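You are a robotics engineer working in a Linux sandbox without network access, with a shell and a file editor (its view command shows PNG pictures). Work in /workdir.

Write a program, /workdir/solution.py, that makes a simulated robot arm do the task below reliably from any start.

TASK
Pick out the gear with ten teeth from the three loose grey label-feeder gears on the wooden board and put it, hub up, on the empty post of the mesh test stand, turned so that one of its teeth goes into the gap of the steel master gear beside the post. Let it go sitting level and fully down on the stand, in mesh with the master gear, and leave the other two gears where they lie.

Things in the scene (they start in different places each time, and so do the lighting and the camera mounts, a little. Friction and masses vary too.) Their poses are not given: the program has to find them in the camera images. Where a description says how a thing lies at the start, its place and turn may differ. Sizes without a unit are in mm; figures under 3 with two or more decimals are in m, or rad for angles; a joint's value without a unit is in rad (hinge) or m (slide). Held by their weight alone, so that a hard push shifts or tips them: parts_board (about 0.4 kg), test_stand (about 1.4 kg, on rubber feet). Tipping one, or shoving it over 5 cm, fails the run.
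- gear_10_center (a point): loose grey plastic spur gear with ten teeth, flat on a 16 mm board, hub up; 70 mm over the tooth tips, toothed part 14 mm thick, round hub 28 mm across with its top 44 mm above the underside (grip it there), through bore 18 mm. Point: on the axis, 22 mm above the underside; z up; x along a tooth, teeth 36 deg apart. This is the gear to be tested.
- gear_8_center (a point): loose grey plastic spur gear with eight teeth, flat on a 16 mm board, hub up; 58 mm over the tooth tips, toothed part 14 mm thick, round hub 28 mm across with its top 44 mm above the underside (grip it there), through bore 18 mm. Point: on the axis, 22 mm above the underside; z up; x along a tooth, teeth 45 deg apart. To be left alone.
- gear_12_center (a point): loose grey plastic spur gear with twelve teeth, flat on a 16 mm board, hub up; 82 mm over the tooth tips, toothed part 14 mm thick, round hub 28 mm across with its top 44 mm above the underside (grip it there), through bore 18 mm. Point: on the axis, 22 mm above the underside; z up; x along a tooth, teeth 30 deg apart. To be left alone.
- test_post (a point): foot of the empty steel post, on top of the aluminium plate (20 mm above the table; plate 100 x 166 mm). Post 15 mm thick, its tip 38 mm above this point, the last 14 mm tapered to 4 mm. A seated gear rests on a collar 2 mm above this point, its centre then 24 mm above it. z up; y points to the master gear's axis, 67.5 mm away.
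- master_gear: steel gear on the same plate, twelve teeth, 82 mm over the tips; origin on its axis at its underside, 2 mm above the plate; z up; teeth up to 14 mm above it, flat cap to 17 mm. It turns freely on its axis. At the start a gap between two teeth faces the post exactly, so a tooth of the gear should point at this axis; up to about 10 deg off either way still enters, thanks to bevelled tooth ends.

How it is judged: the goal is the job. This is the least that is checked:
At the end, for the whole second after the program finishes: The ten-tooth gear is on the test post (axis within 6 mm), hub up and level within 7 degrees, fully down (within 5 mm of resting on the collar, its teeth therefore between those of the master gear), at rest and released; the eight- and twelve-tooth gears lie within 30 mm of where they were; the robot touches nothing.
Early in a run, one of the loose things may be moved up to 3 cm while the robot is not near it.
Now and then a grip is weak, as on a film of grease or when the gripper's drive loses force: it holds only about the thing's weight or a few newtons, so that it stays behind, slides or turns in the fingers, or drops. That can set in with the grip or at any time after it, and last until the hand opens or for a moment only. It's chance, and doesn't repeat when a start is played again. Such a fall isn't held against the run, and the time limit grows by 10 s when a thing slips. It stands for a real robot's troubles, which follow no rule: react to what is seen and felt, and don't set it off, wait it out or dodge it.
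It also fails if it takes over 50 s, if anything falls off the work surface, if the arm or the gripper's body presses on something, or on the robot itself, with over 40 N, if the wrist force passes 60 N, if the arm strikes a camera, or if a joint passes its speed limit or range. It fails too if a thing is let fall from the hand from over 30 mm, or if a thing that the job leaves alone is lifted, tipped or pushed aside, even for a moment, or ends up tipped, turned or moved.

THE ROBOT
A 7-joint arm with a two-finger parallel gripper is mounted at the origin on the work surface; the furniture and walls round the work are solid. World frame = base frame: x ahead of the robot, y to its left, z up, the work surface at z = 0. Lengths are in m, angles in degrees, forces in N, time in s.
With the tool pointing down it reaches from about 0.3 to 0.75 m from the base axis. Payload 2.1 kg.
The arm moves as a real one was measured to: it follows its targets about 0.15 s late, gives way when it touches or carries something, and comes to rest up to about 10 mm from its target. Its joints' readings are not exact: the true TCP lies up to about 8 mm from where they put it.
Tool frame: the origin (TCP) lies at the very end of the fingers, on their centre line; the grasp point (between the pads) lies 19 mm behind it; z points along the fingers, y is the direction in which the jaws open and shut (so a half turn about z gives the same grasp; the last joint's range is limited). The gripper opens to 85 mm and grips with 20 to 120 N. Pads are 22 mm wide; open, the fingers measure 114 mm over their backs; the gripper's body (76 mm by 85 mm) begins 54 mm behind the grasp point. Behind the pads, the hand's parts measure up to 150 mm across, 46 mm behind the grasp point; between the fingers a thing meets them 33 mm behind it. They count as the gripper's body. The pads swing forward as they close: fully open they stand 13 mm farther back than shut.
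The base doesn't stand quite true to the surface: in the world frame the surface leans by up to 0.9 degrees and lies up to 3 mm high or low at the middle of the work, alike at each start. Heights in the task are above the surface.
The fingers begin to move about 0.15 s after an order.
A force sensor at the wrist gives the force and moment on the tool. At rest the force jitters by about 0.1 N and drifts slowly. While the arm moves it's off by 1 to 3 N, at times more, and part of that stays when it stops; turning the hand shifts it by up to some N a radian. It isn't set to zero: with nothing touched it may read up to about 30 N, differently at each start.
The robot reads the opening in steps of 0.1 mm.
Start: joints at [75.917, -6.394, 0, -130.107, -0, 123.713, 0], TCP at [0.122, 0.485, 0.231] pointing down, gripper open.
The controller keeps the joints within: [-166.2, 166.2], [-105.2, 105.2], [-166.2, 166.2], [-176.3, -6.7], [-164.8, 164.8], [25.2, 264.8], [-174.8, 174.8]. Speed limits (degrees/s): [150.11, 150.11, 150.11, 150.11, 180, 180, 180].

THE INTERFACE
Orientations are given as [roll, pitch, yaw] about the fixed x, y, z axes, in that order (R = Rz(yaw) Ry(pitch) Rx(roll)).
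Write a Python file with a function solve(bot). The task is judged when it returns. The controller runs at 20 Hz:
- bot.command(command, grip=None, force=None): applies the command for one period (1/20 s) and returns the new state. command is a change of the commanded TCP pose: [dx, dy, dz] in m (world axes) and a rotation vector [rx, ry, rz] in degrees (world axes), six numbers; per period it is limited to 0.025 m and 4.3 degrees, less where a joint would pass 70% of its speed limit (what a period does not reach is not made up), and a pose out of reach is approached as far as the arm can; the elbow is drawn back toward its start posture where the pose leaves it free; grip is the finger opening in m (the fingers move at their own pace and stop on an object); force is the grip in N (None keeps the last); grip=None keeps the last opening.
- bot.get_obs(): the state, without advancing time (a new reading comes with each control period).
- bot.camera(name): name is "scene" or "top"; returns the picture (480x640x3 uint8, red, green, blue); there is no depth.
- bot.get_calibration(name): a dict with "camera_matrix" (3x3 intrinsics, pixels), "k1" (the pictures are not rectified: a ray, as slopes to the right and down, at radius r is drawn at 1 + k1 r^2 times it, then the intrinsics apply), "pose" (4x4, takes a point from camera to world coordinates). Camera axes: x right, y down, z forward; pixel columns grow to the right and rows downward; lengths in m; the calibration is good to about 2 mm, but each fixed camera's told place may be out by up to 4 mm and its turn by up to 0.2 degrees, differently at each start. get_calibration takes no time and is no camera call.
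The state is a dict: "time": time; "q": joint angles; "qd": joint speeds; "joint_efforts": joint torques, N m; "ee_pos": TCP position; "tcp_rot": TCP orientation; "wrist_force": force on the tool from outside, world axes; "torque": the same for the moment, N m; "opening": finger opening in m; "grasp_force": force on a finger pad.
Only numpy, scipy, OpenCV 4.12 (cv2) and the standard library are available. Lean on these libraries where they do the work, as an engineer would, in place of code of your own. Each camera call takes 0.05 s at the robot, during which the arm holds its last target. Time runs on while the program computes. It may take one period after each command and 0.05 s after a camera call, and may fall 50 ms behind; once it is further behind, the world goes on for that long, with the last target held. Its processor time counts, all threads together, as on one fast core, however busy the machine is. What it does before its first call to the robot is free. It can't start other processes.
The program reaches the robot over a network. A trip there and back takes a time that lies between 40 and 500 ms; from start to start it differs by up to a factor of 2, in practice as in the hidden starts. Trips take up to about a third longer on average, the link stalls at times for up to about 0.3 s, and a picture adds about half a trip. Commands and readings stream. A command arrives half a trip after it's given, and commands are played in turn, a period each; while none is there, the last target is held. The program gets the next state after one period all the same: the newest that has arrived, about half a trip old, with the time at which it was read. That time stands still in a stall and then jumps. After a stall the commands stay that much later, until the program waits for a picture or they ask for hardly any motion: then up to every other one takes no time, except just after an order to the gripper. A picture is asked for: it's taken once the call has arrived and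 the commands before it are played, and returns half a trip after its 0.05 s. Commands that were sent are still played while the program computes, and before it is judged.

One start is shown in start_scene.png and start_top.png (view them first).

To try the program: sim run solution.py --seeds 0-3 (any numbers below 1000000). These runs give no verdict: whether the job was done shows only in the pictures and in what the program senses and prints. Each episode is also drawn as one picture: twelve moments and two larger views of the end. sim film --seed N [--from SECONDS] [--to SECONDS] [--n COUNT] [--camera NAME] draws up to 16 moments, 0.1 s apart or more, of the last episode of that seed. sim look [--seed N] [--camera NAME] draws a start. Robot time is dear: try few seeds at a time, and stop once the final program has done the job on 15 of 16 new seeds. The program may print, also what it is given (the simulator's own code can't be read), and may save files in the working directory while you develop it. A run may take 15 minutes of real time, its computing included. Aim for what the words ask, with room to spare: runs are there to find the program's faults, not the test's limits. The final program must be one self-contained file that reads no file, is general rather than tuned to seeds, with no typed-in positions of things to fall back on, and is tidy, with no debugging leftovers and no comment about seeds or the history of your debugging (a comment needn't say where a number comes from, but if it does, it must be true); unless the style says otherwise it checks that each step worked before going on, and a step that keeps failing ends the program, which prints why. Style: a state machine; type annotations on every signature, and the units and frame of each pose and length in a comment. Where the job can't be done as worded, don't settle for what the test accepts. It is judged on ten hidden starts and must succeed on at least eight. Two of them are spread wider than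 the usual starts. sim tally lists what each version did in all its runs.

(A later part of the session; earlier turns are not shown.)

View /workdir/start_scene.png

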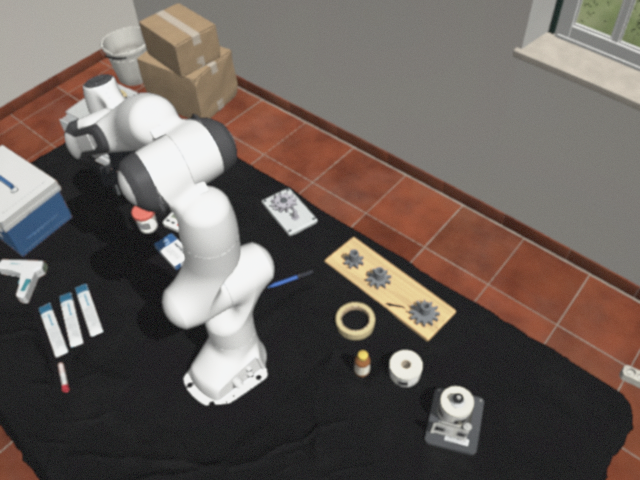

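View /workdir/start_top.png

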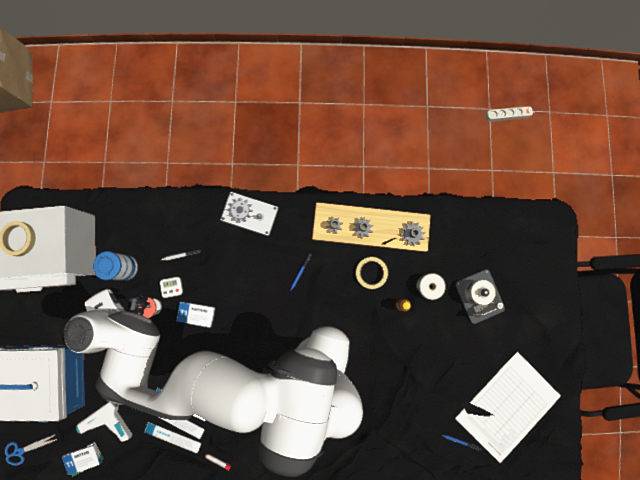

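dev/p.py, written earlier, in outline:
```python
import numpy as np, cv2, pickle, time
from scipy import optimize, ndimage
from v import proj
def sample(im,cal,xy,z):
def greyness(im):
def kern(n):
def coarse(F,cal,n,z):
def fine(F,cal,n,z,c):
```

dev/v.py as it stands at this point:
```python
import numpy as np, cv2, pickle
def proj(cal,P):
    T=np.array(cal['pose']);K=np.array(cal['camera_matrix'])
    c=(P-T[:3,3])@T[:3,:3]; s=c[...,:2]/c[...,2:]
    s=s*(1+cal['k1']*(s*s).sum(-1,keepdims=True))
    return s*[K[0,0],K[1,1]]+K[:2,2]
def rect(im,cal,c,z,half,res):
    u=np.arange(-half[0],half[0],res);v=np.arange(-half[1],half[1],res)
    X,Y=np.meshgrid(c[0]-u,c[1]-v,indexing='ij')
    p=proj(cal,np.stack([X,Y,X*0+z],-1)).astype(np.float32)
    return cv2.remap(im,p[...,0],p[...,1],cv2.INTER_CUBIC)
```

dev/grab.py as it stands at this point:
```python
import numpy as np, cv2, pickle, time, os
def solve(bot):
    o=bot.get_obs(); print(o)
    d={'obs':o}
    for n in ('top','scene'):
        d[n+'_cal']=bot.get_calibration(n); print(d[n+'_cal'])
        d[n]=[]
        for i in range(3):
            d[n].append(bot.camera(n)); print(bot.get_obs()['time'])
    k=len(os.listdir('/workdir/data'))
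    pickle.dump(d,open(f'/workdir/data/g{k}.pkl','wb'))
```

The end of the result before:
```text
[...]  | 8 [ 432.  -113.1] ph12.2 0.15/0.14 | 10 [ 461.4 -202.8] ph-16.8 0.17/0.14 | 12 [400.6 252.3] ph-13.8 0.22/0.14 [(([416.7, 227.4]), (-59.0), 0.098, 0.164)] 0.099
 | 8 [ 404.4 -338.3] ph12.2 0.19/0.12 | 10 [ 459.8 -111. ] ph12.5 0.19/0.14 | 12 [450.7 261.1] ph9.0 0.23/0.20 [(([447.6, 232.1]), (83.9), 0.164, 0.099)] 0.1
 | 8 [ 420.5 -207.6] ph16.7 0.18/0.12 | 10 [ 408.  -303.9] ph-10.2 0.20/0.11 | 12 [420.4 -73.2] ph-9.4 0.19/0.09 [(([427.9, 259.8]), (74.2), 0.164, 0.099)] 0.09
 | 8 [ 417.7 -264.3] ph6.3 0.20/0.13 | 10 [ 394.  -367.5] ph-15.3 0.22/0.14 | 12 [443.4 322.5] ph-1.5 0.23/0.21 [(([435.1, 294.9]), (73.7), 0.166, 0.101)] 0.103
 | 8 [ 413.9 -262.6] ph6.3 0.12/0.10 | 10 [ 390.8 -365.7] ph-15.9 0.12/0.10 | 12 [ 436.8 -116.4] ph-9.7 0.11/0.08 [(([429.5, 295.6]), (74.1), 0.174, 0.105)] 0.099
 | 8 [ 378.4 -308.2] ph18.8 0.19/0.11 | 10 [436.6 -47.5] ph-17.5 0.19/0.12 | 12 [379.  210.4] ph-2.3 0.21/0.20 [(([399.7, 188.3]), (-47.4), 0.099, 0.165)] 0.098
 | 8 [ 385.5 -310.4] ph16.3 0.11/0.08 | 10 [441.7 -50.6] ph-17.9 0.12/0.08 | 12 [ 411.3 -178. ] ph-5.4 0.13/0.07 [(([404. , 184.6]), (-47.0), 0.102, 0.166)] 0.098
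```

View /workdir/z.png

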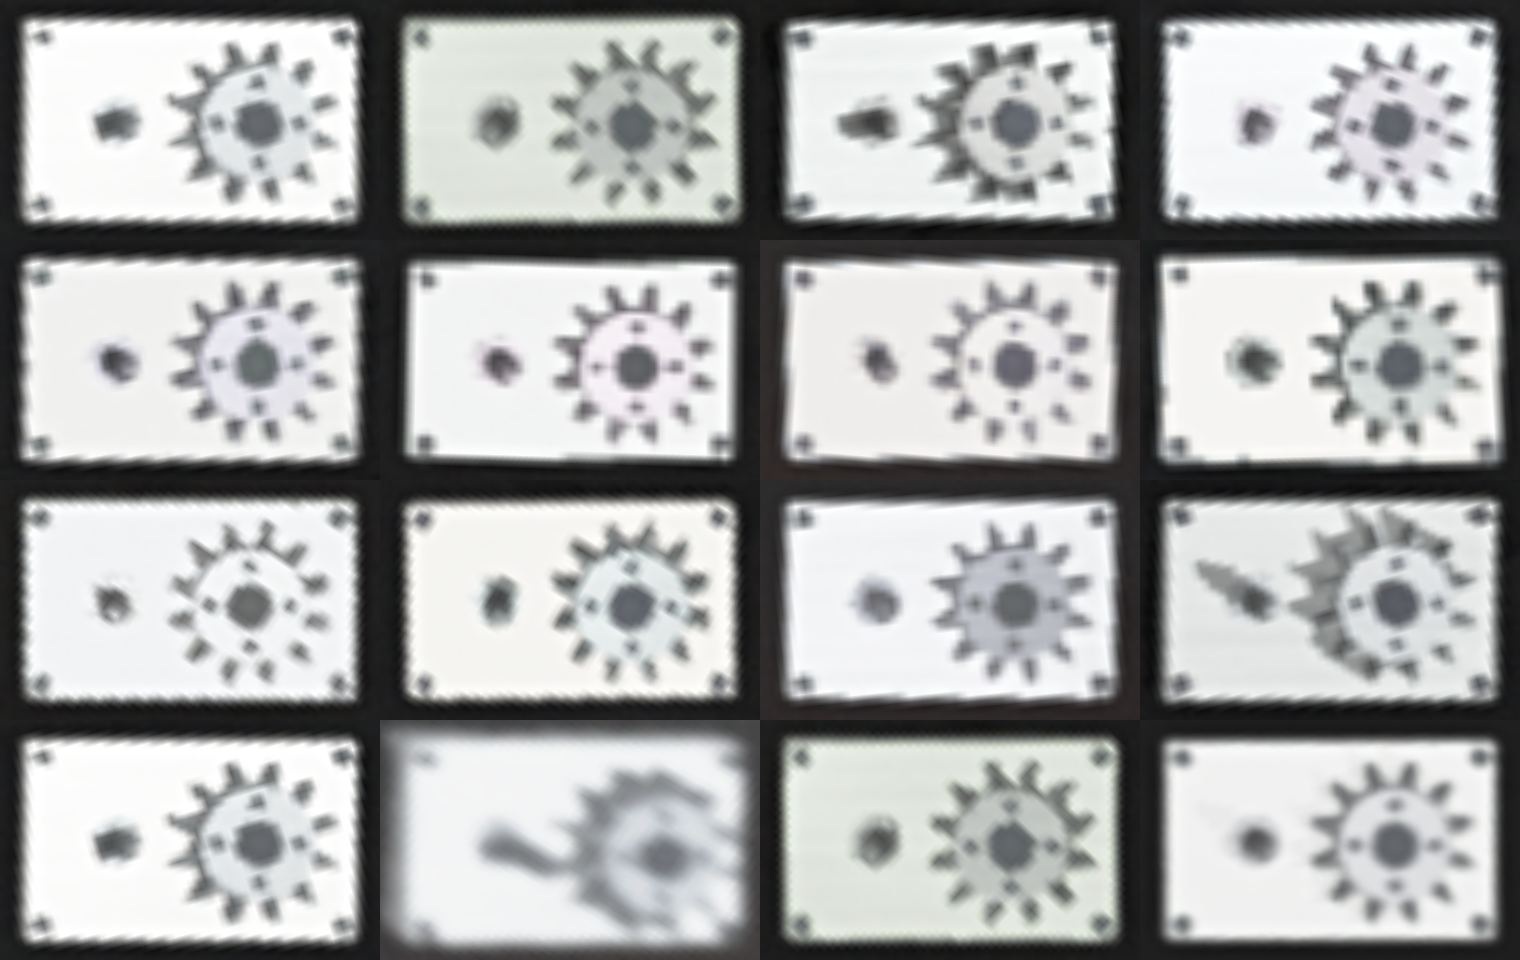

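```bash
cd /workdir; cat > dev/rec.py <<'E'
import numpy as np, pickle, os
class Rec:
    def __init__(s,bot): s.b=bot; s.log=[]; s.pics=[]; s.last=None; s.cal={n:bot.get_calibration(n) for n in('top','scene')}; s.sum=np.zeros(6); s.tag=''
    def command(s,c,grip=None,force=None):
        o=s.b.command(c,grip=grip,force=force); s.sum=s.sum+np.array(c); s.log.append(dict(o,cmd=s.sum,grip=grip,tag=s.tag)); s.last=o; return o
    def get_obs(s): return s.b.get_obs()
    def get_calibration(s,n): return s.b.get_calibration(n)
    def camera(s,n):
        im=s.b.camera(n); s.pics.append((n,im,s.b.get_obs())); return im
    def save(s):
        k=len(os.listdir('/workdir/data')); pickle.dump(dict(log=s.log,pics=s.pics,cal=s.cal),open(f'/workdir/data/r{k}.pkl','wb')); print('saved',k)
E
cat > dev/e1.py <<'E'
import sys; sys.path.insert(0,'/workdir/dev')
from p import *; from rec import Rec
from scipy.spatial.transform import Rotation as R
def solve(b):
    bot=Rec(b)
    try: run(bot)
    finally: bot.save()
def run(bot):
    im=bot.camera('top');bot.camera('scene');cal=bot.cal['top']
    F=greyness(im);c,_,_=coarse(F,cal,10,.028);c,ph,_=fine(F,cal,10,.028,c)
    pc,a,_,_=plate(im,cal)[0];u=np.array([np.cos(a),np.sin(a)]);u*=np.sign(u[1]);post=pc-.039*u
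    o=bot.get_obs();S=dict(p=o['ee_pos'].copy(),y=o['tcp_rot'][2],o=o)
    def step(p,y,**k):
        S['o']=bot.command(list(p-S['p'])+[0,0,y-S['y']],**k);S['p']=p;S['y']=y
    def move(p,y,T,**k):
        p0,y0=S['p'],S['y'];n=int(T*20);p=np.array(p)
        for i in range(1,n+1):
            t=i/n;s=t**3*(10-15*t+6*t*t);step(p0+s*(p-p0),y0+s*(y-y0),**k)
    def hold(T,**k): move(S['p'],S['y'],T,**k)
    def rep(t,g):
        o=S['o'];print(t,round(o['time'],2),'err',np.round((o['ee_pos']-g)*1e3,1),'cmd',np.round((S['p']-g)*1e3,1),np.round(o['tcp_rot'],2),round(S['y'],2),np.round(o['wrist_force'],1),o['opening'],o['grasp_force'])
    def go(g,y,T,t,**k):
        g=np.array(g);move(g+S.get('b',0),y,T,**k);hold(.6);rep(t,g)
        for i in range(2):
            move(S['p']+g-S['o']['ee_pos'],y,.15);hold(.5);rep(t,g)
        S['b']=S['p']-g
    def pics(): bot.camera('top');bot.camera('scene')
    print(c,ph,post,u)
    go([*c,.12],40,2.5,'hover',grip=.06);pics()
    go([*c,.040],40,1,'down');pics()
    hold(1.2,grip=0,force=60);rep('grip',np.array([*c,.04]));pics()
    go([*c,.11],40,1,'up');pics()
    dy=(np.degrees(np.arctan2(u[1],u[0]))-ph+18)%36-18
    go([*(post-[.07,.07]),.11],40+dy,1.8,'near');pics()
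    go([*post,.097],40+dy,1,'over');pics()
    f0=S['o']['wrist_force']
    for i in range(90):
        step(S['p']-[0,0,.001],S['y'])
        if S['o']['wrist_force'][2]-f0[2]>10:break
    hold(.5);rep('ins',np.array([*post,.046]));pics()
    hold(1,grip=.06);move(S['p']+[0,0,.1],S['y'],1);move(S['p']+[-.1,.2,.05],S['y'],1.5);hold(.3);pics()
E
sim run dev/e1.py --seeds 1
```

```text
seed 1: ran (29.3 s, 0.07 s of it while the program computed)
  peaks (forces smoothed over 0.04 s; joint_speed as a share of its limit): {'wrist_N': 22.69, 'joint_speed': 0.31}
  printed:
    [ 0.43655261 -0.04751001] -17.536754977450368 [0.42609513 0.15958533] [-0.67640499  0.7365299 ]
    hover 3.48 err [-4.7  0.6  2.3] cmd [0. 0. 0.] [-179.88    0.68   39.71] 40.0 [ 0.3 -7.1 -3.2] 0.059983 0.0
    hover 4.12 err [-1.5  0.  -0.8] cmd [ 4.7 -0.6 -2.3] [-179.8     0.88   39.7 ] 40.0 [ 0.2 -7.1 -3.3] 0.059983 0.0
    hover 4.78 err [ 0.1 -0.2  0.4] cmd [ 6.2 -0.6 -1.6] [-179.93    0.8    39.71] 40.0 [ 0.2 -7.1 -3.2] 0.059983 0.0
    down 6.72 err [ 1.5 -0.3 -1.4] cmd [ 6.2 -0.6 -1.6] [-179.68    1.01   39.67] 40.0 [ 0.1 -7.3 -3.1] 0.059983 0.0
    down 7.37 err [ 1.4  0.6 -1.7] cmd [ 4.7 -0.3 -0.1] [-179.47    0.86   39.61] 40.0 [ 0.1 -7.2 -3. ] 0.059983 0.0
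    down 8.02 err [ 1.2  0.5 -2. ] cmd [ 3.3 -0.9  1.6] [-179.32    0.74   39.47] 40.0 [ 0.3 -7.1 -2.9] 0.059983 0.0
    grip 9.56 err [ 2.5  1.2 -0.7] cmd [ 3.3 -0.9  1.6] [-179.25    0.39   39.39] 40.0 [ 0.3 -7.2 -4.4] 0.026334 58.95527131855488
    up 11.5 err [ 7.3  2.1 -1.8] cmd [ 3.3 -0.9  1.6] [-179.87   -0.96   40.03] 40.0 [ 0.3 -7.2 -4.6] 0.026334 58.990155570209026
    up 12.15 err [ 2.2 -0.3 -2.7] cmd [-4.  -3.   3.4] [-179.7    -0.71   39.76] 40.0 [ 0.4 -7.1 -4.5] 0.026334 58.9942904189229
    up 12.8 err [-0.1  0.1  0.3] cmd [-6.2 -2.8  6.2] [-179.71   -0.74   39.78] 40.0 [ 0.3 -7.1 -4.3] 0.026334 58.992169573903084
    near 15.54 err [-2.2 -4.6  0.9] cmd [-6.2 -2.8  6.2] [179.86   0.54  47.11] 46.1 [ 0.5 -7.4 -4.4] 0.026334 58.99451181292534
    near 16.18 err [-3.3  0.   1. ] cmd [-4.   1.9  5.3] [179.94   0.47  46.98] 46.1 [ 0.3 -7.2 -4.4] 0.026334 58.99836827069521
    near 16.84 err [-2.5  0.2  1.6] cmd [-0.7  1.8  4.4] [-179.87    0.22   46.79] 46.1 [ 0.4 -7.2 -4.5] 0.026334 58.99235352873802
    over 18.78 err [-5.   2.   2.6] cmd [-0.7  1.8  4.4] [-179.02    0.18   46.52] 46.1 [ 0.3 -7.2 -4.4] 0.026334 58.98840341717005
    over 19.43 err [-1.7 -0.9  2.2] cmd [ 4.3 -0.2  1.7] [-179.12    0.21   46.26] 46.1 [ 0.5 -7.1 -4.5] 0.026334 58.98989863693714
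    over 20.08 err [-0.6 -0.1  0.1] cmd [ 6.   0.7 -0.5] [-178.99    0.37   46.3 ] 46.1 [ 0.3 -7.2 -4.4] 0.026334 58.99104058742523
    ins 23.51 err [ 0.6  3.  12.4] cmd [ 6.   0.7 -1.5] [-178.91    0.46   46.67] 46.1 [-3. -6. 10.] 0.026334 60.112212896347046
    saved 2
seed 1 drawn, picture: /workdir/pics/film_3_1.png
1 run
```

View /workdir/pics/film_3_1.png

```bash
cd /workdir; cat > dev/show.py <<'E'
import sys,pickle,numpy as np,cv2
from v import *
d=pickle.load(open(f'data/r{sys.argv[1]}.pkl','rb'));T=[]
for n,im,o in d['pics']:
    p=proj(d['cal'][n],o['ee_pos']);t=cv2.getRectSubPix(np.ascontiguousarray(im),(90,90),(float(p[0]),float(p[1])))
    t=cv2.resize(t[...,::-1],None,fx=4,fy=4,interpolation=cv2.INTER_CUBIC);cv2.circle(t,(180,180),2,(0,0,255),-1);cv2.putText(t,f"{n} {o['time']:.1f}",(5,20),0,.6,(0,255,0));T.append(t)
while len(T)%4:T.append(T[0]*0)
cv2.imwrite('z.png',cv2.vconcat([cv2.hconcat(T[i:i+4]) for i in range(0,len(T),4)]))
E
python3 dev/show.py 2; python3 -c "
import matplotlib" ; python3 -c "
import pickle,numpy as np
np.set_printoptions(suppress=True,linewidth=200)
L=pickle.load(open('data/r2.pkl','rb'))['log']
for o in L:
  if 8.2<o['time']<10.9 or 21.8<o['time']<25.5: print(round(o['time'],2),np.round(o['cmd'][:3]*1e3+[121.6,484.6,231.2],1),np.round(o['ee_pos']*1e3,1),np.round(o['wrist_force'],1),np.round(o['torque'],3),round(o['opening'],4),round(o['grasp_force'],1))
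"
```

View /workdir/z.png

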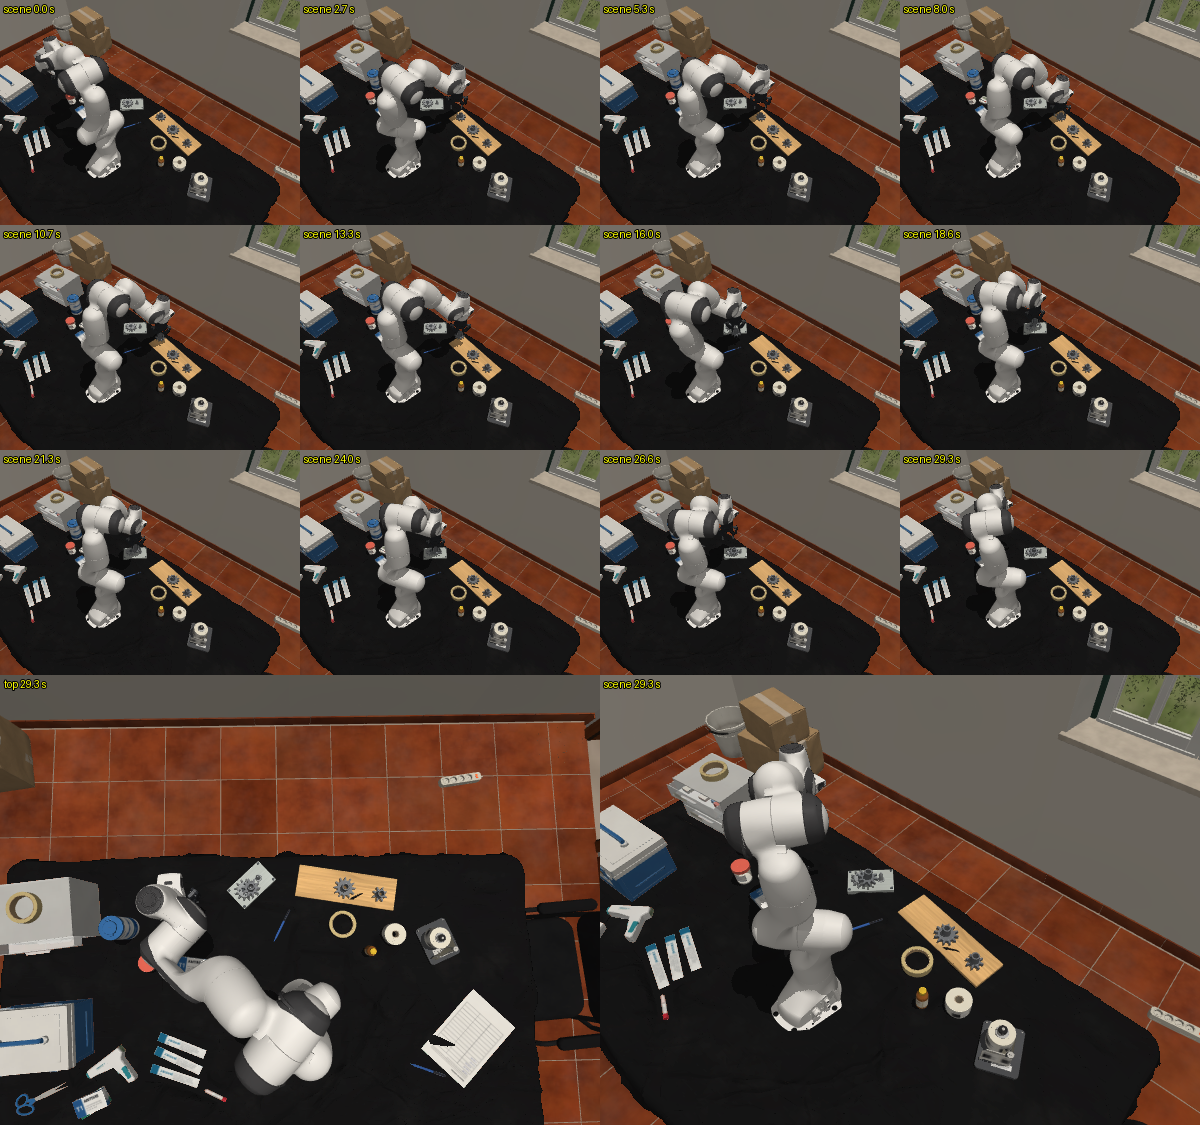

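```text
8.41 [439.9 -48.4  41.6] [437.7 -46.9  38. ] [ 0.3 -7.2 -3.1] [-0.049  0.014 -0.113] 0.06 0.0
8.46 [439.9 -48.4  41.6] [437.7 -46.9  38. ] [ 0.3 -7.2 -3. ] [-0.052  0.019 -0.118] 0.06 0.0
8.51 [439.9 -48.4  41.6] [437.8 -46.8  38. ] [ 0.3 -7.3 -3. ] [-0.051  0.027 -0.109] 0.06 0.0
8.56 [439.9 -48.4  41.6] [437.7 -46.8  38. ] [ 0.3 -7.3 -3.1] [-0.049  0.024 -0.109] 0.06 0.0
8.6 [439.9 -48.4  41.6] [437.7 -46.8  37.9] [ 0.3 -7.1 -3.2] [-0.047  0.017 -0.119] 0.0587 0.0
8.66 [439.9 -48.4  41.6] [437.8 -46.7  38. ] [ 0.2 -7.2 -3.2] [-0.038  0.015 -0.109] 0.0505 0.0
8.7 [439.9 -48.4  41.6] [437.9 -46.8  38. ] [ 0.3 -7.3 -3. ] [-0.032  0.023 -0.113] 0.0443 0.1
8.76 [439.9 -48.4  41.6] [438.2 -47.   38.2] [ 0.9 -7.7 -2.5] [-0.201 -0.11  -0.104] 0.0355 0.3
8.81 [439.9 -48.4  41.6] [438.2 -47.2  38.2] [-1.5 -5.8  4.9] [ 0.318  0.388 -0.085] 0.0281 10.7
8.86 [439.9 -48.4  41.6] [439.1 -47.   39.3] [ 0.  -7.4 -3.5] [-0.035  0.008 -0.117] 0.0263 58.9
8.91 [439.9 -48.4  41.6] [439.2 -46.8  39.5] [-0.1 -7.3 -4.8] [-0.045  0.035 -0.114] 0.0263 58.9
8.96 [439.9 -48.4  41.6] [439.1 -46.7  39.4] [ 0.1 -7.1 -4.6] [-0.048  0.018 -0.108] 0.0263 58.9
9.01 [439.9 -48.4  41.6] [439.1 -46.5  39.4] [ 0.3 -7.2 -4.4] [-0.062 -0.005 -0.116] 0.0263 58.9
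9.06 [439.9 -48.4  41.6] [439.  -46.5  39.3] [ 0.1 -7.2 -4.4] [-0.055  0.035 -0.112] 0.0263 58.9
9.11 [439.9 -48.4  41.6] [439.  -46.5  39.3] [ 0.2 -7.3 -4.5] [-0.055  0.035 -0.116] 0.0263 58.9
9.16 [439.9 -48.4  41.6] [439.  -46.5  39.3] [ 0.2 -7.2 -4.4] [-0.064  0.02  -0.119] 0.0263 58.9
9.21 [439.9 -48.4  41.6] [439.  -46.5  39.3] [ 0.2 -7.3 -4.4] [-0.049  0.027 -0.109] 0.0263 58.9
9.26 [439.9 -48.4  41.6] [439.  -46.5  39.3] [ 0.2 -7.2 -4.4] [-0.053  0.034 -0.115] 0.0263 58.9
9.31 [439.9 -48.4  41.6] [439.  -46.5  39.3] [ 0.2 -7.2 -4.4] [-0.057  0.029 -0.109] 0.0263 59.0
9.36 [439.9 -48.4  41.6] [439.  -46.5  39.3] [ 0.2 -7.3 -4.4] [-0.06   0.036 -0.119] 0.0263 59.0
9.41 [439.9 -48.4  41.6] [439.  -46.4  39.3] [ 0.2 -7.1 -4.4] [-0.054  0.025 -0.104] 0.0263 59.0
9.45 [439.9 -48.4  41.6] [439.  -46.4  39.3] [ 0.1 -7.2 -4.4] [-0.057  0.025 -0.108] 0.0263 59.0
9.51 [439.9 -48.4  41.6] [439.  -46.4  39.3] [ 0.2 -7.2 -4.5] [-0.055  0.024 -0.103] 0.0263 59.0
9.56 [439.9 -48.4  41.6] [439.1 -46.3  39.3] [ 0.3 -7.2 -4.4] [-0.062  0.023 -0.115] 0.0263 59.0
9.94 [439.9 -48.4  41.7] [439.  -46.2  39.2] [ 0.2 -7.2 -4.4] [-0.06   0.033 -0.104] 0.0263 59.0
9.99 [439.9 -48.4  42.2] [439.  -46.2  39.2] [ 0.1 -7.2 -4.4] [-0.052  0.031 -0.115] 0.0263 59.0
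10.05 [439.9 -48.4  43.4] [439.  -46.2  39.2] [ 0.2 -7.1 -4.3] [-0.056  0.032 -0.11 ] 0.0263 59.0
10.1 [439.9 -48.4  45.6] [439.  -46.2  39.2] [ 0.2 -7.2 -4.4] [-0.06   0.024 -0.103] 0.0263 59.0
10.15 [439.9 -48.4  48.8] [439.  -46.2  39.2] [ 0.2 -7.2 -4.3] [-0.059  0.032 -0.112] 0.0263 59.0
10.19 [439.9 -48.4  53. ] [439.  -46.2  39.2] [ 0.2 -7.1 -4.4] [-0.064  0.021 -0.104] 0.0263 59.0
10.25 [439.9 -48.4  58. ] [439.  -46.1  39.2] [ 0.2 -7.3 -4.4] [-0.048  0.024 -0.116] 0.0263 59.0
10.3 [439.9 -48.4  63.8] [439.2 -46.1  39.4] [ 0.4 -7.4 -4.8] [-0.059  0.043 -0.113] 0.0263 59.0
10.35 [439.9 -48.4  70.1] [439.7 -46.2  40.3] [ 0.2 -7.4 -5. ] [-0.061  0.052 -0.114] 0.0263 58.9
10.4 [439.9 -48.4  76.6] [441.  -46.2  42.2] [ 0.2 -7.2 -5.5] [-0.053  0.075 -0.102] 0.0263 59.0
10.44 [439.9 -48.4  83.1] [442.6 -46.3  44.8] [ 0.1 -7.3 -4.6] [-0.074  0.036 -0.111] 0.0263 59.0
10.5 [439.9 -48.4  89.4] [444.7 -46.4  49.8] [ 0.8 -7.4 -5.6] [-0.065  0.042 -0.109] 0.0263 59.0
10.55 [439.9 -48.4  95.1] [446.  -46.4  55.3] [ 0.3 -7.9 -5.7] [-0.057  0.054 -0.115] 0.0263 59.0
10.59 [439.9 -48.4 100.2] [446.7 -46.3  60.7] [ 1.  -7.2 -5.3] [-0.062  0.064 -0.106] 0.0263 59.0
10.65 [439.9 -48.4 104.3] [447.5 -46.2  69.1] [ 0.6 -7.4 -5.2] [-0.06   0.056 -0.101] 0.0263 59.0
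10.7 [439.9 -48.4 107.5] [447.8 -46.1  76.6] [ 0.3 -7.5 -3.9] [-0.059  0.064 -0.108] 0.0263 59.0
10.75 [439.9 -48.4 109.7] [447.8 -46.   83.9] [ 0.4 -6.9 -4.8] [-0.058  0.052 -0.119] 0.0263 59.0
10.79 [439.9 -48.4 111. ] [447.5 -45.9  89.6] [ 0.  -6.4 -4.1] [-0.056  0.063 -0.11 ] 0.0263 59.0
10.84 [439.9 -48.4 111.5] [447.  -45.7  95.6] [-0.4 -6.6 -3.4] [-0.073  0.072 -0.113] 0.0263 59.0
21.81 [432.1 160.3  68.5] [426.  159.6  74.5] [ 0.5 -7.1 -3.9] [-0.071 -0.001 -0.103] 0.0263 59.0
21.86 [432.1 160.3  67.5] [426.  159.7  73.5] [ 0.4 -7.2 -3.9] [-0.071 -0.005 -0.106] 0.0263 59.0
21.91 [432.1 160.3  66.5] [426.  159.7  72.5] [ 0.1 -7.4 -4.2] [-0.063 -0.001 -0.106] 0.0263 59.0
21.96 [432.1 160.3  65.5] [426.  159.7  71.6] [ 0.4 -7.1 -4.4] [-0.068 -0.002 -0.106] 0.0263 59.0
22.01 [432.1 160.3  64.5] [426.1 159.7  70.6] [ 0.5 -7.1 -4.6] [-0.062 -0.011 -0.098] 0.0263 59.0
22.05 [432.1 160.3  63.5] [426.2 159.8  69.8] [ 0.6 -6.9 -3.9] [ 0.121 -0.003 -0.086] 0.0263 59.1
22.11 [432.1 160.3  62.5] [426.4 160.1  68.8] [ 0.7 -6.4 -4. ] [ 0.091 -0.016 -0.1  ] 0.0263 59.1
22.16 [432.1 160.3  61.5] [426.4 160.4  68. ] [ 0.6 -6.4 -4. ] [ 0.12 -0.01 -0.1 ] 0.0263 59.1
22.21 [432.1 160.3  60.5] [426.5 160.7  67.1] [ 0.6 -6.3 -3.6] [ 0.2   -0.017 -0.079] 0.0263 59.1
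22.26 [432.1 160.3  59.5] [426.6 160.9  66.3] [ 0.8 -6.  -3.4] [ 0.247 -0.006 -0.084] 0.0263 59.1
22.3 [432.1 160.3  58.5] [426.7 161.1  65.6] [ 0.7 -6.  -3.3] [ 0.287 -0.021 -0.078] 0.0263 59.2
22.35 [432.1 160.3  57.5] [426.8 161.4  64.8] [ 0.3 -6.  -3. ] [ 0.35  -0.019 -0.079] 0.0263 59.2
22.41 [432.1 160.3  56.5] [426.9 161.7  63.9] [ 0.5 -5.6 -3.2] [ 0.408 -0.016 -0.067] 0.0263 59.2
22.46 [432.1 160.3  55.5] [427. 162.  63.] [ 0.7 -5.6 -3. ] [ 0.446 -0.029 -0.071] 0.0263 59.3
22.51 [432.1 160.3  54.5] [427.1 162.2  62.2] [ 0.4 -5.6 -2.6] [ 0.468 -0.017 -0.069] 0.0263 59.3
22.56 [432.1 160.3  53.5] [427.  162.3  61.4] [-0.2 -5.2 -1.5] [ 0.475  0.235 -0.081] 0.0263 59.4
22.61 [432.1 160.3  52.5] [426.7 162.4  60.6] [ 0.1 -5.1 -3.1] [ 0.549  0.149 -0.062] 0.0263 59.2
22.66 [432.1 160.3  51.5] [426.5 162.6  59.6] [ 0.  -5.9 -0.4] [ 0.438  0.194 -0.067] 0.0263 59.5
22.71 [432.1 160.3  50.5] [426.6 162.6  59.1] [-1.5 -5.4  3.1] [ 0.667  0.77  -0.065] 0.0263 59.7
22.76 [432.1 160.3  49.5] [426.7 162.6  59.1] [-1.2 -5.8  2.6] [ 0.512  0.675 -0.068] 0.0263 59.6
22.81 [432.1 160.3  48.5] [426.6 162.6  59.1] [-1.3 -5.4  2.5] [ 0.585  0.727 -0.072] 0.0263 59.6
22.86 [432.1 160.3  47.5] [426.6 162.6  59.1] [-1.3 -5.5  3.3] [ 0.551  0.734 -0.064] 0.0263 59.6
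22.91 [432.1 160.3  46.5] [426.6 162.6  59. ] [-1.6 -5.6  4.3] [ 0.554  0.832 -0.058] 0.0263 59.7
22.96 [432.1 160.3  45.5] [426.6 162.6  58.9] [-1.9 -5.6  5.5] [ 0.551  0.927 -0.06 ] 0.0263 59.8
23.01 [432.1 160.3  44.5] [426.7 162.6  58.8] [-2.1 -5.8  6.6] [ 0.564  1.041 -0.059] 0.0263 59.9
23.06 [432.1 160.3  44.5] [426.7 162.6  58.7] [-2.5 -5.8  7.5] [ 0.565  1.143 -0.055] 0.0263 60.0
23.11 [432.1 160.3  44.5] [426.7 162.6  58.6] [-2.7 -5.8  8.5] [ 0.556  1.229 -0.057] 0.0263 60.0
23.15 [432.1 160.3  44.5] [426.7 162.6  58.5] [-3.  -6.   9.4] [ 0.562  1.318 -0.054] 0.0263 60.1
23.21 [432.1 160.3  44.5] [426.7 162.6  58.4] [-3. -6. 10.] [ 0.558  1.377 -0.063] 0.0263 60.1
23.26 [432.1 160.3  44.5] [426.7 162.6  58.4] [-2.9 -6.   9.8] [ 0.549  1.36  -0.066] 0.0263 60.1
23.31 [432.1 160.3  44.5] [426.7 162.6  58.4] [-3.  -6.1  9.9] [ 0.545  1.364 -0.071] 0.0263 60.1
23.36 [432.1 160.3  44.5] [426.7 162.6  58.4] [-3.  -5.9  9.9] [ 0.562  1.368 -0.065] 0.0263 60.1
23.41 [432.1 160.3  44.5] [426.7 162.6  58.4] [-3.1 -6.   9.9] [ 0.56   1.37  -0.066] 0.0263 60.1
23.46 [432.1 160.3  44.5] [426.7 162.6  58.4] [-3.1 -6.   9.9] [ 0.559  1.379 -0.068] 0.0263 60.1
23.51 [432.1 160.3  44.5] [426.7 162.6  58.4] [-3. -6. 10.] [ 0.555  1.376 -0.071] 0.0263 60.1
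23.89 [432.1 160.3  44.5] [426.7 162.6  58.4] [-3. -6. 10.] [ 0.574  1.374 -0.066] 0.0263 60.1
23.94 [432.1 160.3  44.5] [426.7 162.6  58.4] [-2.9 -6.   9.9] [ 0.574  1.383 -0.073] 0.0263 60.1
23.99 [432.1 160.3  44.5] [426.7 162.6  58.4] [-3.1 -6.   9.9] [ 0.57   1.38  -0.073] 0.0263 60.1
24.03 [432.1 160.3  44.5] [426.8 162.6  58.4] [-3. -6. 10.] [ 0.567  1.389 -0.064] 0.0263 60.1
24.09 [432.1 160.3  44.5] [426.7 162.5  58.2] [ 0.4 -6.2 -1.2] [-0.015  0.039 -0.101] 0.0289 0.1
24.14 [432.1 160.3  44.5] [426.6 161.9  56.4] [-0.  -6.6 -2. ] [-0.045  0.017 -0.097] 0.0359 0.0
24.19 [432.1 160.3  44.5] [426.6 161.   53.4] [-9.2  1.8 16.7] [3.393 2.879 0.1  ] 0.0432 15.3
24.23 [432.1 160.3  44.5] [425.1 163.1  52.7] [-14.5  -0.8  13.5] [ 1.984  4.387 -0.211] 0.0493 14.4
24.29 [432.1 160.3  44.5] [421.6 166.3  51.6] [-8.3 -0.9  3.5] [ 1.742  2.66  -0.14 ] 0.058 8.0
24.34 [432.1 160.3  44.5] [420.2 167.5  51. ] [-4.2 -6.   4.3] [ 0.174  1.213 -0.169] 0.06 4.6
24.39 [432.1 160.3  44.5] [420.5 167.   51.1] [-7.6 -1.   6.6] [ 1.987  2.391 -0.066] 0.06 8.3
24.43 [432.1 160.3  44.5] [420.5 167.1  51.1] [-6.3 -1.5  4.9] [ 1.571  1.949 -0.11 ] 0.06 7.0
24.49 [432.1 160.3  44.5] [420.5 167.1  51.1] [-6.3 -1.6  4.9] [ 1.533  1.979 -0.095] 0.06 7.1
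24.53 [432.1 160.3  44.5] [420.5 167.1  51.1] [-6.5 -1.5  4.9] [ 1.588  2.003 -0.101] 0.06 7.1
24.59 [432.1 160.3  44.5] [420.5 167.1  51.1] [-6.4 -1.6  4.8] [ 1.563  2.002 -0.103] 0.06 7.1
24.64 [432.1 160.3  44.5] [420.5 167.1  51.1] [-6.4 -1.5  4.8] [ 1.559  1.989 -0.103] 0.06 7.1
24.68 [432.1 160.3  44.5] [420.5 167.   51.1] [-6.4 -1.6  5. ] [ 1.565  1.985 -0.097] 0.06 7.1
24.74 [432.1 160.3  44.5] [420.5 167.   51.1] [-6.3 -1.6  5. ] [ 1.565  1.997 -0.096] 0.06 7.1
24.79 [432.1 160.3  44.5] [420.5 167.   51.1] [-6.4 -1.5  5. ] [ 1.562  1.982 -0.093] 0.06 7.1
24.84 [432.1 160.3  44.5] [420.5 167.   51.1] [-6.5 -1.6  5. ] [ 1.566  2.001 -0.098] 0.06 7.1
24.89 [432.1 160.3  44.6] [420.5 167.   51. ] [-6.5 -1.6  5. ] [ 1.566  1.996 -0.093] 0.06 7.1
24.94 [432.1 160.3  45.3] [420.4 167.1  51. ] [-6.4 -1.6  4.9] [ 1.564  1.984 -0.103] 0.06 7.1
24.99 [432.1 160.3  47.1] [420.5 167.1  51.1] [-6.4 -1.5  4.9] [ 1.563  1.994 -0.099] 0.06 7.1
25.04 [432.1 160.3  50.3] [420.5 167.1  51.1] [-6.5 -1.6  5. ] [ 1.563  2.001 -0.095] 0.06 7.1
25.09 [432.1 160.3  54.8] [420.5 167.1  51.1] [-6.3 -1.6  5. ] [ 1.558  1.997 -0.1  ] 0.06 7.1
25.14 [432.1 160.3  60.8] [420.5 167.1  51.1] [-6.5 -1.7  4.9] [ 1.543  2.027 -0.107] 0.06 7.1
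25.19 [432.1 160.3  68. ] [420.6 167.1  51.1] [-7.2 -2.   3.8] [ 1.458  2.238 -0.113] 0.06 7.1
25.24 [432.1 160.3  76.2] [420.8 167.2  51.3] [-7.9 -2.3  1.8] [ 1.361  2.417 -0.141] 0.06 6.7
25.29 [432.1 160.3  85.2] [421.  167.2  51.6] [-7.9 -3.  -3.3] [ 1.126  2.396 -0.139] 0.06 5.0
25.34 [432.1 160.3  94.5] [421.6 167.1  52.3] [-5.9 -3.9 -6.9] [ 0.853  1.814 -0.129] 0.06 2.8
25.39 [432.1 160.3 103.8] [422.8 166.6  54.2] [-6.  -4.5 -7.5] [ 0.702  1.669 -0.142] 0.06 2.3
25.44 [432.1 160.3 112.7] [424.5 166.2  58. ] [-4.5 -6.4 -7.2] [ 0.284  1.174 -0.135] 0.06 1.4
25.49 [432.1 160.3 121. ] [429.5 166.2  65.6] [ 0.2 -7.5 -5.7] [-0.044  0.051 -0.117] 0.06 0.0
Traceback (most recent call last):
  File "<string>", line 2, in <module>
    import matplotlib
ModuleNotFoundError: No module named 'matplotlib'
```

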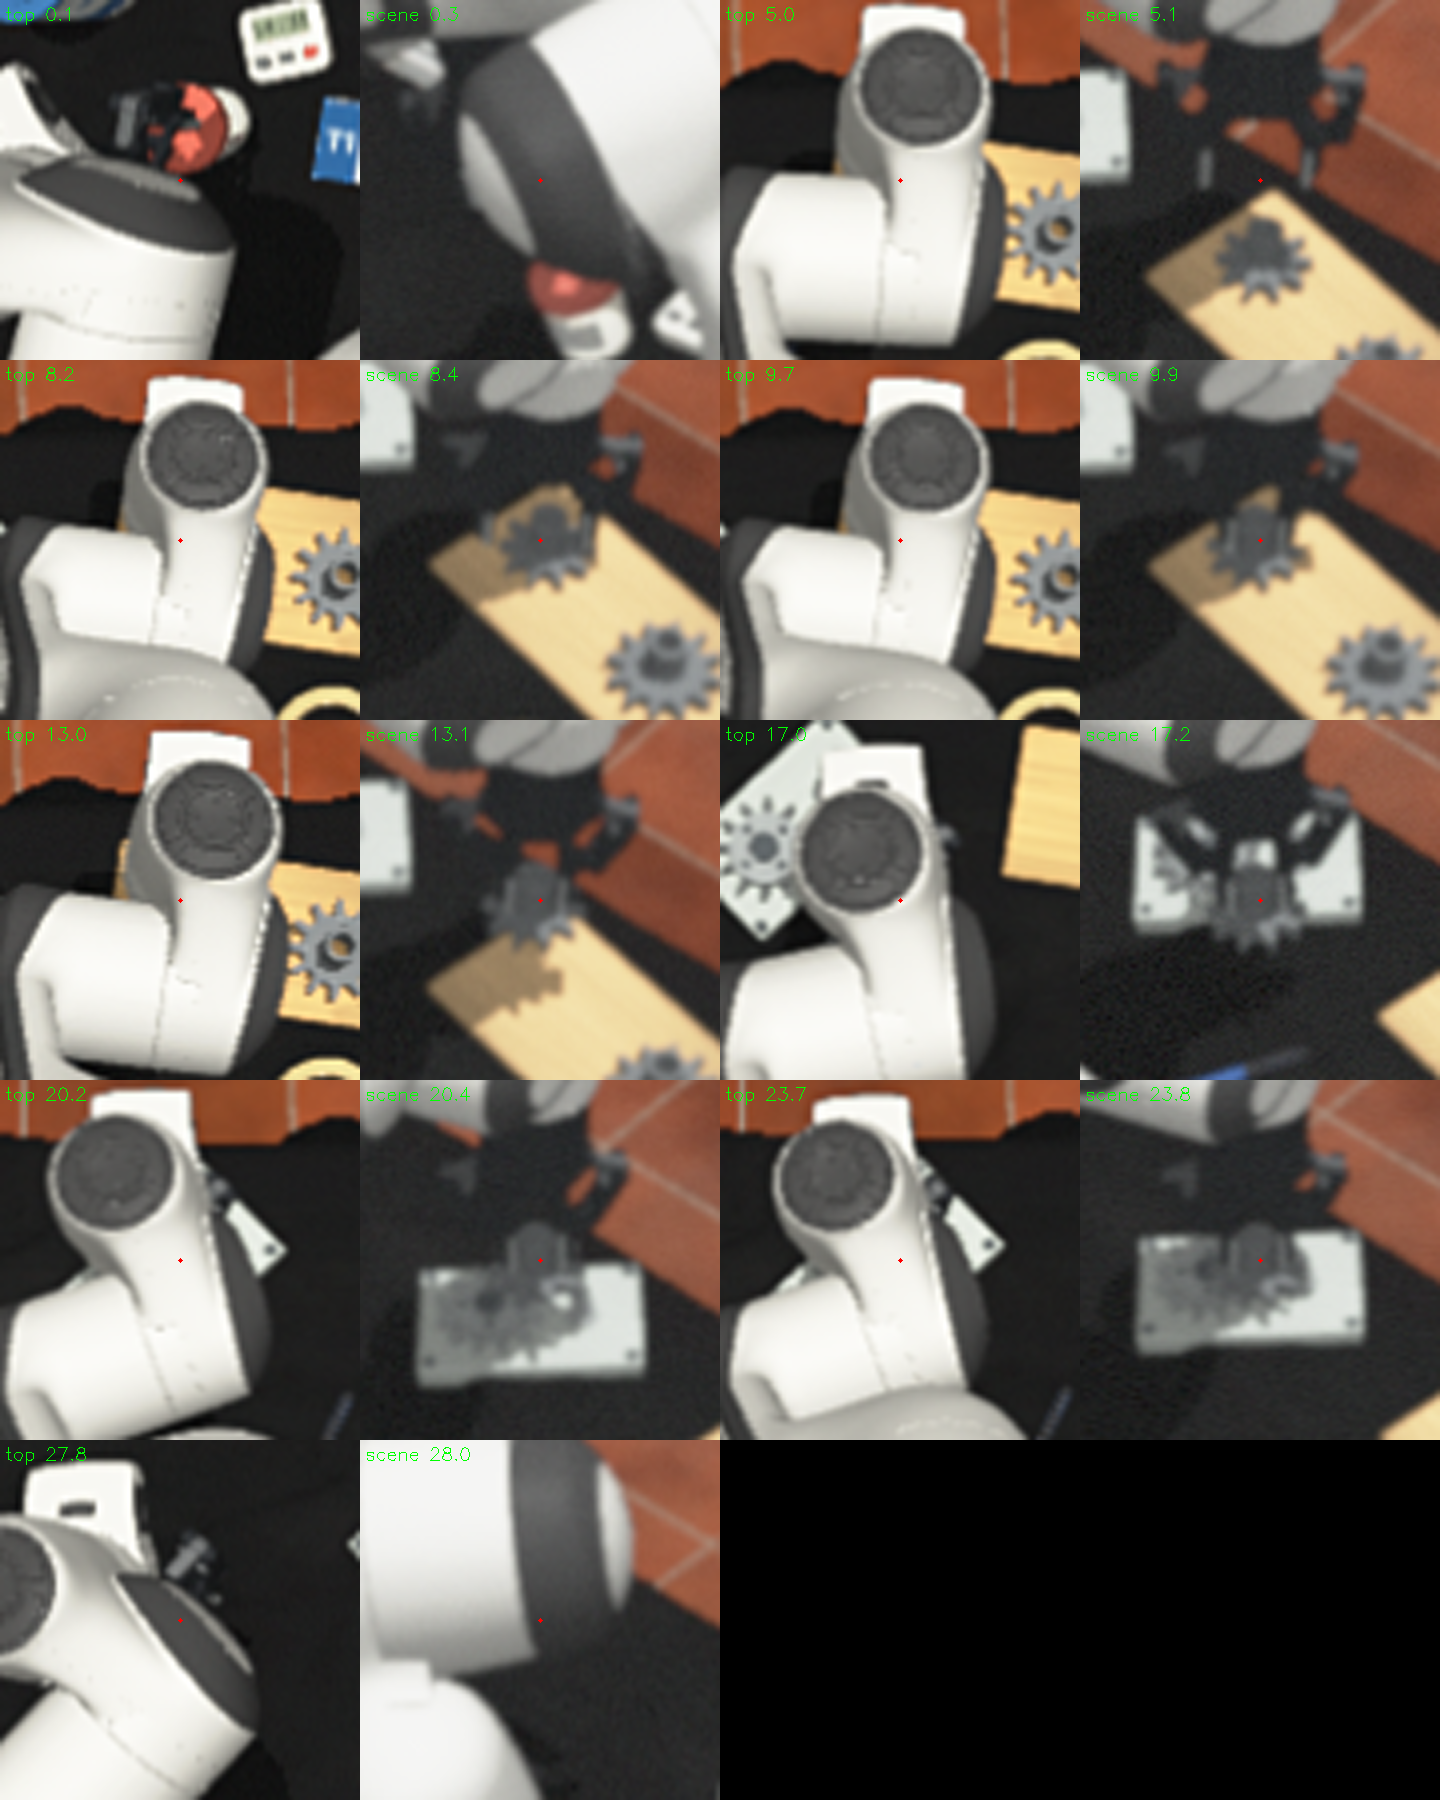

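```bash
cd /workdir; cat > dev/t.py <<'E'
from p import *
from v import rect
d=pickle.load(open('data/r2.pkl','rb'));P=d['pics'];T=[]
for i,z in((1,.03),(3,.03),(5,.03),(7,.03),(9,None),(11,None),(13,None),(15,None),(0,.036),(16,.036),(1,.036),(17,.036)):
    n,im,o=P[i];c=o['ee_pos'][:2]
    if z is None:z=o['ee_pos'][2]-.0093
    elif z==.03:c=(.4366,-.0475)
    else:c=(.426,.1596)
    t=rect(im,d['cal'][n],c,z,(.07,.07),.00033)[...,::-1].copy();t=(255*(t/255)**.7).astype(np.uint8);cv2.circle(t,(212,212),2,(0,0,255),-1)
    for k in range(10):
        a=np.radians(-17.5+36*k+(o['tcp_rot'][2]-39.4 if i in(9,11,13,15) else 6 if z==.036 else 0));cv2.circle(t,(int(212-115*np.sin(a)),int(212-115*np.cos(a))),2,(0,255,0),-1)
    T.append(t)
cv2.imwrite('z.png',cv2.vconcat([cv2.hconcat(T[i:i+4]) for i in range(0,len(T),4)]))
E
python3 dev/t.py; sim film --seed 1 --from 21.5 --to 25 --n 8
```

View /workdir/z.png

```text
picture: /workdir/pics/part_0_1.png
```

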